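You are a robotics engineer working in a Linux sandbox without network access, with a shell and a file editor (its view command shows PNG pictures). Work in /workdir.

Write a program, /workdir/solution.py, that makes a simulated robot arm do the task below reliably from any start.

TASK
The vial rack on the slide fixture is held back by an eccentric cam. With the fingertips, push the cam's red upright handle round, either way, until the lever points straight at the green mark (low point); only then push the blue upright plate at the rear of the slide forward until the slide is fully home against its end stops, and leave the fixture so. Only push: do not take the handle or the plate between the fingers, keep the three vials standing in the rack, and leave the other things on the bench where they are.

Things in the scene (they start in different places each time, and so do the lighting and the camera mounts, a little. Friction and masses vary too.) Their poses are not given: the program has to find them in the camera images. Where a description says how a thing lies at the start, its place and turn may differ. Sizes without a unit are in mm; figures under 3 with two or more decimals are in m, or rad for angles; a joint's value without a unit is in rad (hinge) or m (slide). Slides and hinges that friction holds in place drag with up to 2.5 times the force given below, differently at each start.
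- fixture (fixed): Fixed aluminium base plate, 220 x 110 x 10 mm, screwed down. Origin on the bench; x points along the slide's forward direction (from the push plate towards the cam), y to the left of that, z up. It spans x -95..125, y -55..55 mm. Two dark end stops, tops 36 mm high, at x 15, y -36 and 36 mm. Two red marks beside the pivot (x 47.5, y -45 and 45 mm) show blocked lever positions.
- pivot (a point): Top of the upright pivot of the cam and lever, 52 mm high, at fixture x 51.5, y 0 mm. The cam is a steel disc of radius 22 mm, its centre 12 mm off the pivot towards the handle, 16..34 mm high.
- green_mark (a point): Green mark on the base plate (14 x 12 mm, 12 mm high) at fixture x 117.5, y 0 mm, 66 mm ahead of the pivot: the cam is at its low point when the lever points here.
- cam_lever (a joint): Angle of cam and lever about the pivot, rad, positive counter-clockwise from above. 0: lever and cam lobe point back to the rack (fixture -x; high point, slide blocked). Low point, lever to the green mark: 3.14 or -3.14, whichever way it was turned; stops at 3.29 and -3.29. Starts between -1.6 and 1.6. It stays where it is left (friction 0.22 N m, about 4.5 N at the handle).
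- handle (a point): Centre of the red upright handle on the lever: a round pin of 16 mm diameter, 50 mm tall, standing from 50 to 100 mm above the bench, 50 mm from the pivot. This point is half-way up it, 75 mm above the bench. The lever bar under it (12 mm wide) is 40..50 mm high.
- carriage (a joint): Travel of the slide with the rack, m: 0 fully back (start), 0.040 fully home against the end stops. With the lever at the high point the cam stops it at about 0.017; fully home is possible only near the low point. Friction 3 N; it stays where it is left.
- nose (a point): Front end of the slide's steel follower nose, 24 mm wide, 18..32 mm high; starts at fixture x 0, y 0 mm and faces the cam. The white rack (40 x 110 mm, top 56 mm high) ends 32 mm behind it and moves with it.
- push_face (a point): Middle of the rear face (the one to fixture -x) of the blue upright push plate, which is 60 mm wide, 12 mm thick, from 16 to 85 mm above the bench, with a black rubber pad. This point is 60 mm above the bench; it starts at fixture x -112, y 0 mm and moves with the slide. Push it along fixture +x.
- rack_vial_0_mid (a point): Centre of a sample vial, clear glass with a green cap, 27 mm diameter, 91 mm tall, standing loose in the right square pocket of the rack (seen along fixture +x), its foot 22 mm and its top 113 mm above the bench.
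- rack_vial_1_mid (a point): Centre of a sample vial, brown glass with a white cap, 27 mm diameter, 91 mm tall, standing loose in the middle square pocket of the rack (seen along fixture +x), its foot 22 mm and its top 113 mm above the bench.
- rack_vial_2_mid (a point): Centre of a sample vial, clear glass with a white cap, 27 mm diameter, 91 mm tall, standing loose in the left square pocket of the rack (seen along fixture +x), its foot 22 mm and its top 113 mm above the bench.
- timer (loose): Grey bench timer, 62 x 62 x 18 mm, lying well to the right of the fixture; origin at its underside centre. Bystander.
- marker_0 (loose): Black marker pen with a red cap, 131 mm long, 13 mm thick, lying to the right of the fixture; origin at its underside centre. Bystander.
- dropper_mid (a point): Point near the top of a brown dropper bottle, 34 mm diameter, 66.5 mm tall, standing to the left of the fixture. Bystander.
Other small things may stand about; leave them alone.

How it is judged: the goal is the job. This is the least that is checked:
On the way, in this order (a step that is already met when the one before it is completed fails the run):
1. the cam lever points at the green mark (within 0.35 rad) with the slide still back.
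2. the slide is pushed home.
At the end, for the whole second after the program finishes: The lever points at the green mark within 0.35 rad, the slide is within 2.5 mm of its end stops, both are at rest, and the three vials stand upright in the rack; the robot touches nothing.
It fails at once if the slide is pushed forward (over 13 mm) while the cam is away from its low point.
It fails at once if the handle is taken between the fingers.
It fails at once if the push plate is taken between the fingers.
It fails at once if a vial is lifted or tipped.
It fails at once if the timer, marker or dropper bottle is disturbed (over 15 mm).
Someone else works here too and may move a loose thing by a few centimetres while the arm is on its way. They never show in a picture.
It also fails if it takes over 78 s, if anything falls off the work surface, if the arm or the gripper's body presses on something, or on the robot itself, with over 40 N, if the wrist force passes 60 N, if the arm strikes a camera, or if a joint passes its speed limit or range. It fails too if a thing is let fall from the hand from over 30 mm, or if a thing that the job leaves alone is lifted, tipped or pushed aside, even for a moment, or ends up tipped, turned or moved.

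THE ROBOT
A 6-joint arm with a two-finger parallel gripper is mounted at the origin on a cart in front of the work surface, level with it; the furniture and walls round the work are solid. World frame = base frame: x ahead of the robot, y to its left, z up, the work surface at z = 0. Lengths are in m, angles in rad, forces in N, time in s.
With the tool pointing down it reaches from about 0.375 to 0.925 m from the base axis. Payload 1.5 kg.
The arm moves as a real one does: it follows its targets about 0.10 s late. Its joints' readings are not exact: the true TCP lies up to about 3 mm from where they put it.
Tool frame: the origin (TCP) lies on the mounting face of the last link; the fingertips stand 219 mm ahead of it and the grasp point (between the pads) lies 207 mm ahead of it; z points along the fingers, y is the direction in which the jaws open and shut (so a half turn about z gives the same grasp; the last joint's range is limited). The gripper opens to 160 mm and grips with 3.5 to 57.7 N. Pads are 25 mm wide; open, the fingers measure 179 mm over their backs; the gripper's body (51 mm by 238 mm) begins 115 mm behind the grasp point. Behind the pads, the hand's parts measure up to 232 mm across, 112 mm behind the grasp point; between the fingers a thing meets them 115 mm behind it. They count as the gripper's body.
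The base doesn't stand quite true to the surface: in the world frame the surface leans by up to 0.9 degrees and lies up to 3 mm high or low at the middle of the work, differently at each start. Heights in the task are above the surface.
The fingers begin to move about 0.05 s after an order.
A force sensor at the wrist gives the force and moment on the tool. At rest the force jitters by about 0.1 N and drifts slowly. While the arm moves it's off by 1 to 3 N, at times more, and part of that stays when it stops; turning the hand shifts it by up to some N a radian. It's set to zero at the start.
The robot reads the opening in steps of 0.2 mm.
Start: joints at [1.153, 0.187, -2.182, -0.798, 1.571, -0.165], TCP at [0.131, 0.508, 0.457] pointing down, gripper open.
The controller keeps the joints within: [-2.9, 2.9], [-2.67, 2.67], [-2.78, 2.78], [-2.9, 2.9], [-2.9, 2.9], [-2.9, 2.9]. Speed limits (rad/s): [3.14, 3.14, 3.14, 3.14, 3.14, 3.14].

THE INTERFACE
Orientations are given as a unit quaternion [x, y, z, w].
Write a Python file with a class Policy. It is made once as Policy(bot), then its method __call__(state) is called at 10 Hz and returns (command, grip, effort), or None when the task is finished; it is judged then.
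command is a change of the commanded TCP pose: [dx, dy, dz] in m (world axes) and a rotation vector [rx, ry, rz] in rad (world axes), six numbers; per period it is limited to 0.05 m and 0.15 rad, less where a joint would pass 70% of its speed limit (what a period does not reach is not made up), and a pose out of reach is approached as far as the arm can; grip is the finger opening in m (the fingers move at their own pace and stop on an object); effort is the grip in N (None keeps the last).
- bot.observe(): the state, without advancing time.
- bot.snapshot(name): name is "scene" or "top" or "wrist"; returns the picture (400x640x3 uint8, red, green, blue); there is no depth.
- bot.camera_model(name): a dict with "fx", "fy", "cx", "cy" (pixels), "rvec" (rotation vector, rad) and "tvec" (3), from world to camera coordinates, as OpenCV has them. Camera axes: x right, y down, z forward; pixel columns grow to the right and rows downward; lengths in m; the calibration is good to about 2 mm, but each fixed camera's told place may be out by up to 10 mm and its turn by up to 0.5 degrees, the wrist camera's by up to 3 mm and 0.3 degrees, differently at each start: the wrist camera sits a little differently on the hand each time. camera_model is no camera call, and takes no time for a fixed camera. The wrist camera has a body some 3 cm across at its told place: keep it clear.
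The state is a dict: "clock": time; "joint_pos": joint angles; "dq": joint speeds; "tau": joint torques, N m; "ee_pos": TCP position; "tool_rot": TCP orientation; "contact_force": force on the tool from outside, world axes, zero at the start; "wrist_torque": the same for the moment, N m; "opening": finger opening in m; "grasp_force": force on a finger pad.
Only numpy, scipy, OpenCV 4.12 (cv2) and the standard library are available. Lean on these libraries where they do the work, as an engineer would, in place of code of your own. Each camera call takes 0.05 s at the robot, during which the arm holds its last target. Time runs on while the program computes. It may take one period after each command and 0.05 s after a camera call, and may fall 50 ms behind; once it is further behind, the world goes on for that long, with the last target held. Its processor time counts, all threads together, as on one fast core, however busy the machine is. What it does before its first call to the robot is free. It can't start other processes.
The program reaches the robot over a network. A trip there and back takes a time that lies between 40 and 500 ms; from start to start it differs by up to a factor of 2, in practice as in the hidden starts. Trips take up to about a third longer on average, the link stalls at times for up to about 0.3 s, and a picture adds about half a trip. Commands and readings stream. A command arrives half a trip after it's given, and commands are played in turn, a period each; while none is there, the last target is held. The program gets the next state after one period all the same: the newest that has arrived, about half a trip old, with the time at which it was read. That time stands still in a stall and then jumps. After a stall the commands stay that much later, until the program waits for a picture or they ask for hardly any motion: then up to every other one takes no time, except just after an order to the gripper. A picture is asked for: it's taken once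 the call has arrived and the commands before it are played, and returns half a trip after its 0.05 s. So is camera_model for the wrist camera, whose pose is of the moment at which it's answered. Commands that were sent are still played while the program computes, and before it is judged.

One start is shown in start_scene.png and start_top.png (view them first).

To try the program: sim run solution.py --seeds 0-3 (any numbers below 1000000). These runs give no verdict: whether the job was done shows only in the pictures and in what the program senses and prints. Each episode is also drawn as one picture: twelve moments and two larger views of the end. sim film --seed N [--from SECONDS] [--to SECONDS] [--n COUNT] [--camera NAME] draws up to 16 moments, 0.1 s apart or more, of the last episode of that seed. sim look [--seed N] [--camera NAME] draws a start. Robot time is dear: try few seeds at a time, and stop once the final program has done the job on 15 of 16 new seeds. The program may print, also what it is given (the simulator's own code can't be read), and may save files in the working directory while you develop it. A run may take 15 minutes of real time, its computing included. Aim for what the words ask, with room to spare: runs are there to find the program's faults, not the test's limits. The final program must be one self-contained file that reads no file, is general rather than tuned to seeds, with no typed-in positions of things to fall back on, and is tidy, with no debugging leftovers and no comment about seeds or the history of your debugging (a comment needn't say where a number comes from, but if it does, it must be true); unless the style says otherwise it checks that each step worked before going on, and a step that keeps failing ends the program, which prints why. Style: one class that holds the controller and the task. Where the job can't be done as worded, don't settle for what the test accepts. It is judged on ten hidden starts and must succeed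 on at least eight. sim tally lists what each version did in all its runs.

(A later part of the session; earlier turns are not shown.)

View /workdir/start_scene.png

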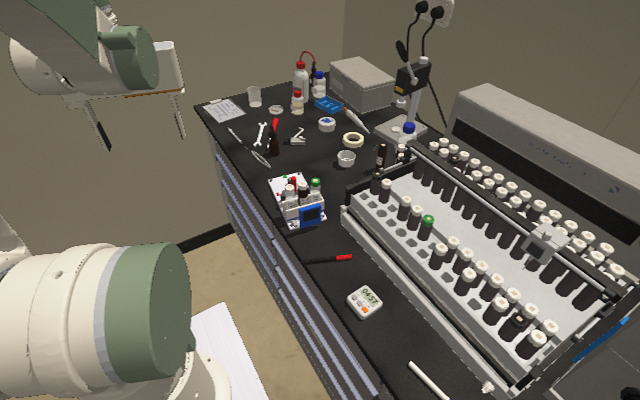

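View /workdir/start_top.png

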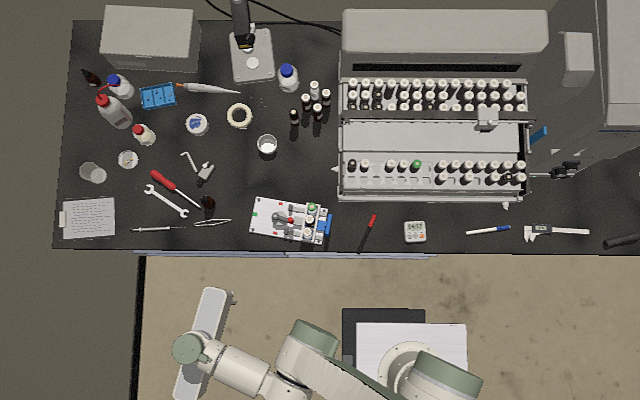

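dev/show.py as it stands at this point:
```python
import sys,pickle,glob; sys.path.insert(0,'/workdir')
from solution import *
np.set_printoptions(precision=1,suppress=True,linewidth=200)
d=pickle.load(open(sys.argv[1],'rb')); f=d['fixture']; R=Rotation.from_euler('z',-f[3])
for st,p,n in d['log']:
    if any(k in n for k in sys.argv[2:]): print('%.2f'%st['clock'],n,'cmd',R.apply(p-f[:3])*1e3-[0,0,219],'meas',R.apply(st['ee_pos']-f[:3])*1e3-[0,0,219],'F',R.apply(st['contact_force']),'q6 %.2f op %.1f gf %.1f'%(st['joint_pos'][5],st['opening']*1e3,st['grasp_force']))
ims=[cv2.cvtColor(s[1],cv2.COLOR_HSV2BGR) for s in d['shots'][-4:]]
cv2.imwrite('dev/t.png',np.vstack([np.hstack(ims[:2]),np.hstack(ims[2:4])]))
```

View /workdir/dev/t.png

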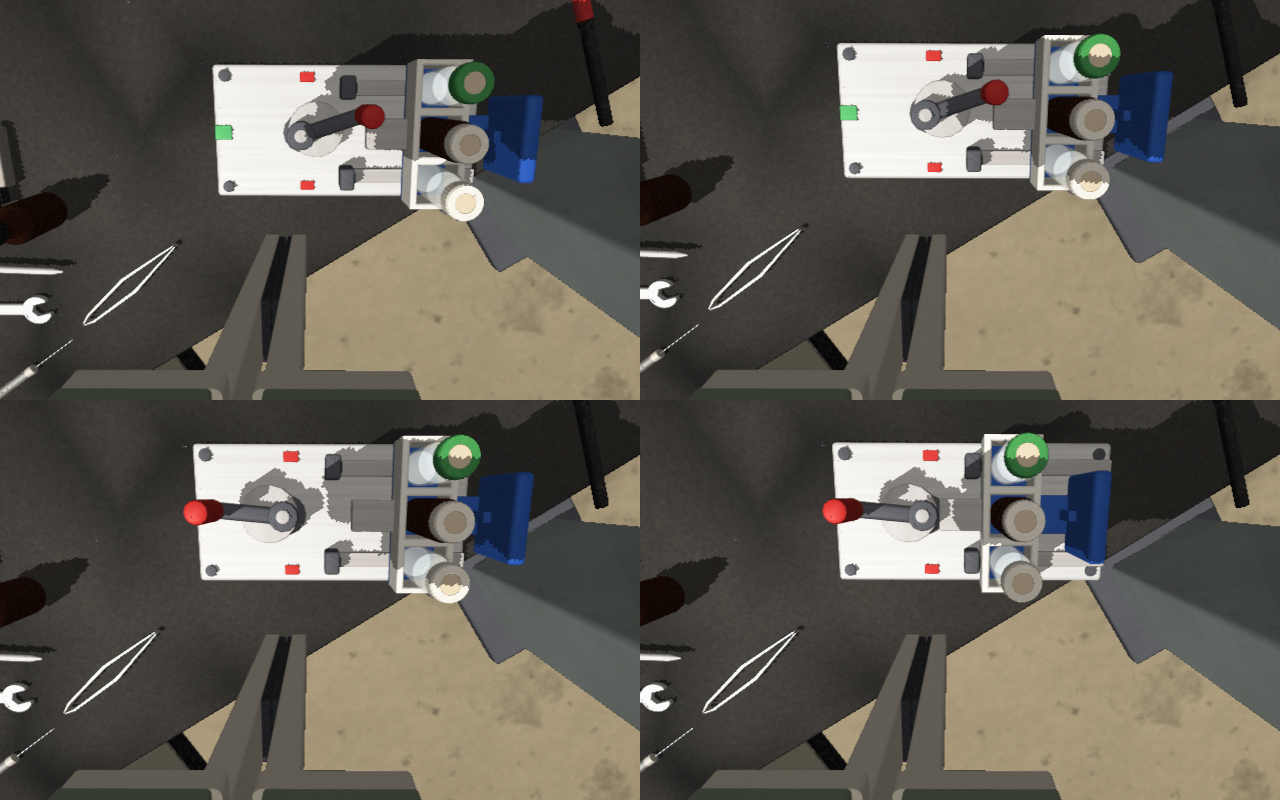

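```bash
cd /workdir; sed -i "s/R.apply(st\['ee_pos'\]-f\[:3\])\*1e3-\[0,0,219\]/R.apply(st['ee_pos']+Rotation.from_quat(st['tool_rot']).apply([0,0,.219])-f[:3])*1e3/" dev/show.py; python3 dev/show.py dev/log_2243053.pkl push_ | sed 's/turn_lever.//;s/close_slide.//' | awk '($1>8.1&&$1<9.1)||($1>11.3&&$1<13.2)||($1>19.3&&$1<19.9)||($1>22.9&&$1<25.9)'
```

```text
8.12 push_handle/follow cmd [-2.5 -1.5 67.2] meas [-2.8  2.  66.9] F [0.1 0.1 0.6] q6 2.32 op 0.5 gf 0.0
8.20 push_handle/follow cmd [-2.4 -4.3 67.2] meas [-2.7  1.5 66.9] F [-0.2  0.1  0.2] q6 2.31 op 0.5 gf 0.0
8.31 push_handle/follow cmd [-1.9 -8.  67.2] meas [-2.7  0.8 66.9] F [ 0.2  0.8 -0.7] q6 2.30 op 0.5 gf 0.0
8.41 push_handle/follow cmd [ -1.  -12.6  67.2] meas [-2.6 -0.9 66.8] F [ 0.  -0.2 -0.1] q6 2.26 op 0.5 gf 0.0
8.52 push_handle/follow cmd [  0.3 -17.1  67.2] meas [-2.6 -3.  66.7] F [-5.5  4.   6. ] q6 2.21 op 0.5 gf 3.3
8.62 push_handle/follow cmd [  2.  -21.5  67.2] meas [-2.9 -4.1 66.2] F [-9.5  9.6  9.1] q6 2.13 op 0.5 gf 5.9
8.70 push_handle/follow cmd [  4.1 -25.7  67.2] meas [-2.6 -8.1 66.1] F [-9.8  7.7 10.5] q6 2.06 op 0.5 gf 6.1
8.82 push_handle/follow cmd [  6.6 -29.7  67.2] meas [ -1.7 -14.2  66.1] F [-11.6   6.4  11.1] q6 1.95 op 0.5 gf 6.1
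8.91 push_handle/follow cmd [  9.3 -33.4  67.2] meas [ -0.5 -18.8  66.1] F [-11.9   6.8  11.5] q6 1.87 op 0.5 gf 6.1
9.02 push_handle/follow cmd [ 12.4 -36.9  67.2] meas [  1.4 -24.   66.1] F [-12.7   6.3  11.1] q6 1.77 op 0.5 gf 6.0
11.32 push_handle/follow cmd [ 99.8 -20.8  67.2] meas [ 89.6 -42.8  67.2] F [  1.6 -14.   -4.1] q6 -0.15 op 0.5 gf 6.4
11.41 push_handle/follow cmd [100.5 -19.1  67.2] meas [ 92.6 -39.4  67.3] F [  5.4 -16.6  -5.5] q6 -0.23 op 0.5 gf 6.6
11.51 push_handle/follow cmd [100.8 -18.2  67.2] meas [ 95.5 -35.3  67.4] F [  7.4 -14.6  -7. ] q6 -0.30 op 0.5 gf 6.5
11.62 push_handle/hold cmd [100.8 -18.2  67.2] meas [ 97.8 -31.3  67.6] F [  8.2 -13.8  -7.2] q6 -0.37 op 0.5 gf 6.3
11.72 push_handle/hold cmd [100.8 -18.2  67.2] meas [ 99.2 -28.5  67.6] F [ 10.1 -13.4  -7. ] q6 -0.41 op 0.5 gf 6.3
11.81 push_handle/hold cmd [100.8 -18.2  67.2] meas [100.  -26.8  67.6] F [  9.3 -13.2  -6.3] q6 -0.43 op 0.5 gf 6.2
11.92 push_handle/move/follow cmd [100.8 -18.6  67.2] meas [100.3 -25.9  67.6] F [  9.1 -12.4  -6.4] q6 -0.45 op 0.5 gf 6.0
12.01 push_handle/move/follow cmd [100.8 -19.5  67.2] meas [100.3 -25.9  67.6] F [  9.  -12.6  -6.4] q6 -0.45 op 0.5 gf 6.0
12.10 push_handle/move/follow cmd [100.8 -20.7  67.2] meas [100.3 -25.9  67.6] F [  9.2 -12.8  -6.8] q6 -0.45 op 0.5 gf 6.0
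12.21 push_handle/move/follow cmd [100.8 -22.   67.2] meas [100.3 -25.9  67.7] F [  9.  -12.8  -6.9] q6 -0.45 op 0.5 gf 6.0
12.32 push_handle/move/follow cmd [100.8 -22.8  67.2] meas [100.4 -25.9  67.6] F [  7.9 -12.2  -5.7] q6 -0.45 op 0.5 gf 5.8
12.42 push_handle/move/follow cmd [100.8 -23.2  67.2] meas [100.5 -25.9  67.5] F [  6.5 -10.8  -3.9] q6 -0.45 op 0.5 gf 5.2
12.51 push_handle/move/follow cmd [100.8 -23.5  71.7] meas [100.6 -25.9  67.4] F [ 4.5 -8.9 -1.9] q6 -0.45 op 0.5 gf 4.0
12.62 push_handle/move/follow cmd [100.9 -24.2  80.8] meas [100.7 -26.   67.3] F [ 3.  -6.5  0. ] q6 -0.45 op 0.5 gf 2.9
12.72 push_handle/move/follow cmd [100.9 -25.1  94.5] meas [100.7 -26.   67.3] F [ 2.2 -5.2  1.2] q6 -0.45 op 0.5 gf 2.4
12.81 push_handle/move/follow cmd [100.9 -26.3 112.8] meas [100.2 -25.9  67.5] F [ 4.2 -5.4 -0.9] q6 -0.46 op 0.5 gf 2.6
12.90 push_handle/move/follow cmd [100.9 -27.3 126.5] meas [ 97.7 -25.8  69.8] F [ 2.3 -5.4 -5.9] q6 -0.46 op 0.5 gf 2.9
13.01 push_handle/move/follow cmd [100.9 -27.9 135.6] meas [ 95.9 -25.6  79.1] F [-0.  -4.2 -5.5] q6 -0.46 op 0.5 gf 2.1
13.11 push_handle/move/follow cmd [100.9 -28.2 140.2] meas [ 96.8 -25.4  94.4] F [ 0.4 -2.4 -2.4] q6 -0.46 op 0.5 gf 0.7
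19.32 push_plate/move/follow cmd [-118.4   -0.6   51.8] meas [-129.3   -0.9   51.7] F [-0.3 -0.1  0. ] q6 0.93 op 0.5 gf 0.0
19.41 push_plate/move/follow cmd [-115.4   -0.6   51.8] meas [-126.9   -0.7   51.8] F [-0.6  0.2 -1. ] q6 0.93 op 0.5 gf 0.0
19.51 push_plate/move/follow cmd [-112.5   -0.6   51.8] meas [-123.8   -0.6   51.8] F [-0.6 -0.3 -0.6] q6 0.94 op 0.5 gf 0.0
19.62 push_plate/move/follow cmd [-109.5   -0.6   51.8] meas [-121.6   -0.7   51.6] F [-6.   1.4  4. ] q6 0.94 op 0.5 gf 2.2
19.71 push_plate/move/follow cmd [-106.6   -0.5   51.8] meas [-118.9   -0.7   51.6] F [-5.2  0.3  3.2] q6 0.95 op 0.5 gf 2.0
19.82 push_plate/move/follow cmd [-103.6   -0.5   51.8] meas [-115.3   -0.7   51.7] F [-4.4  0.2  2.8] q6 0.95 op 0.5 gf 2.0
22.91 push_plate/feel_for_stop cmd [-82.1  -0.4  51.8] meas [-83.2  -0.3  51.8] F [-4.6 -0.4  1.9] q6 0.99 op 0.5 gf 1.9
23.02 push_plate/feel_for_stop cmd [-81.8  -0.4  51.8] meas [-83.   -0.3  51.8] F [-4.3 -0.4  2.4] q6 0.99 op 0.5 gf 1.9
23.11 push_plate/feel_for_stop cmd [-81.5  -0.4  51.8] meas [-82.7  -0.3  51.8] F [-4.8 -0.4  2.3] q6 0.99 op 0.5 gf 1.9
23.22 push_plate/feel_for_stop cmd [-81.1  -0.4  51.8] meas [-82.3  -0.3  51.8] F [-4.2 -0.4  2.4] q6 0.99 op 0.5 gf 1.9
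23.31 push_plate/feel_for_stop cmd [-80.9  -0.4  51.8] meas [-82.   -0.3  51.8] F [-4.3 -0.2  2.4] q6 0.99 op 0.5 gf 1.9
23.41 push_plate/feel_for_stop cmd [-80.7  -0.4  51.8] meas [-81.9  -0.3  51.8] F [-5.6  0.3  3.9] q6 0.99 op 0.5 gf 2.7
23.52 push_plate/feel_for_stop cmd [-80.6  -0.4  51.8] meas [-81.9  -0.4  51.8] F [-7.9  0.9  6.2] q6 0.99 op 0.5 gf 3.6
23.61 push_plate/feel_for_stop cmd [-80.4  -0.4  51.8] meas [-81.9  -0.4  51.8] F [-9.2  1.2  7.9] q6 0.99 op 0.5 gf 4.5
23.70 push_plate/feel_for_stop cmd [-80.3  -0.4  51.8] meas [-81.9  -0.4  51.8] F [-10.5   1.5   9.3] q6 0.99 op 0.5 gf 5.0
23.81 push_plate/feel_for_stop cmd [-80.3  -0.4  51.8] meas [-81.9  -0.4  51.8] F [-11.6   2.   10.3] q6 0.99 op 0.5 gf 5.5
23.92 push_plate/feel_for_stop cmd [-80.2  -0.4  51.8] meas [-81.9  -0.4  51.8] F [-12.2   2.   11.1] q6 0.99 op 0.5 gf 5.8
24.01 push_plate/feel_for_stop cmd [-80.2  -0.4  51.8] meas [-81.9  -0.4  51.8] F [-12.6   2.2  11.6] q6 0.99 op 0.5 gf 6.1
24.10 push_plate/feel_for_stop cmd [-80.1  -0.4  51.8] meas [-81.9  -0.4  51.8] F [-13.    2.2  12.1] q6 0.99 op 0.5 gf 6.3
24.22 push_plate/feel_for_stop cmd [-80.1  -0.4  51.8] meas [-82.   -0.4  51.8] F [-13.3   2.5  12.6] q6 0.99 op 0.5 gf 6.5
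24.32 push_plate/feel_for_stop cmd [-80.1  -0.4  51.8] meas [-82.   -0.4  51.7] F [-13.7   2.5  12.8] q6 0.99 op 0.5 gf 6.6
24.42 push_plate/feel_for_stop cmd [-80.1  -0.4  51.8] meas [-82.   -0.4  51.8] F [-13.9   2.5  13.2] q6 0.99 op 0.5 gf 6.7
24.52 push_plate/feel_for_stop cmd [-80.   -0.4  51.8] meas [-82.   -0.4  51.8] F [-14.    2.6  13.4] q6 0.99 op 0.5 gf 6.8
24.61 push_plate/feel_for_stop cmd [-80.   -0.4  51.8] meas [-82.   -0.4  51.8] F [-14.1   2.6  13.4] q6 0.99 op 0.5 gf 6.9
24.72 push_plate/feel_for_stop cmd [-80.   -0.4  51.8] meas [-82.   -0.4  51.8] F [-14.2   2.6  13.6] q6 0.99 op 0.5 gf 6.9
24.81 push_plate/feel_for_stop cmd [-80.   -0.4  51.8] meas [-82.   -0.4  51.7] F [-14.2   2.7  13.7] q6 0.99 op 0.5 gf 7.0
24.91 push_plate/feel_for_stop cmd [-80.   -0.4  51.8] meas [-82.   -0.4  51.8] F [-14.2   2.8  13.8] q6 0.99 op 0.5 gf 7.0
25.01 push_plate/move/follow cmd [-80.5  -0.4  51.8] meas [-82.   -0.4  51.7] F [-14.3   2.6  14.1] q6 0.99 op 0.5 gf 7.0
25.06 push_plate/move/follow cmd [-81.6  -0.4  51.8] meas [-82.   -0.4  51.7] F [-14.4   2.6  13.9] q6 0.99 op 0.5 gf 7.0
25.22 push_plate/move/follow cmd [-83.1  -0.4  51.8] meas [-82.   -0.4  51.7] F [-14.3   2.6  13.8] q6 0.99 op 0.5 gf 7.0
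25.32 push_plate/move/follow cmd [-85.2  -0.4  51.8] meas [-82.   -0.4  51.7] F [-14.5   2.7  13.7] q6 0.99 op 0.5 gf 7.0
25.42 push_plate/move/follow cmd [-87.7  -0.4  51.8] meas [-82.   -0.4  51.7] F [-14.4   2.5  13.7] q6 0.99 op 0.5 gf 7.0
25.52 push_plate/move/follow cmd [-89.8  -0.5  51.8] meas [-82.   -0.4  51.8] F [-9.1 -0.2  6.3] q6 0.99 op 0.5 gf 4.2
25.62 push_plate/move/follow cmd [-91.3  -0.5  51.8] meas [-81.9  -0.1  52. ] F [-2.5 -1.4 -1. ] q6 0.99 op 0.5 gf 1.0
25.71 push_plate/move/follow cmd [-92.4  -0.5  51.8] meas [-82.    0.6  52.8] F [-0.2  0.5  0.6] q6 0.99 op 0.5 gf 0.0
25.82 push_plate/move/follow cmd [-92.9  -0.5  51.8] meas [-85.5   0.3  52.5] F [-0.1  0.3 -0.1] q6 0.99 op 0.5 gf 0.0
```

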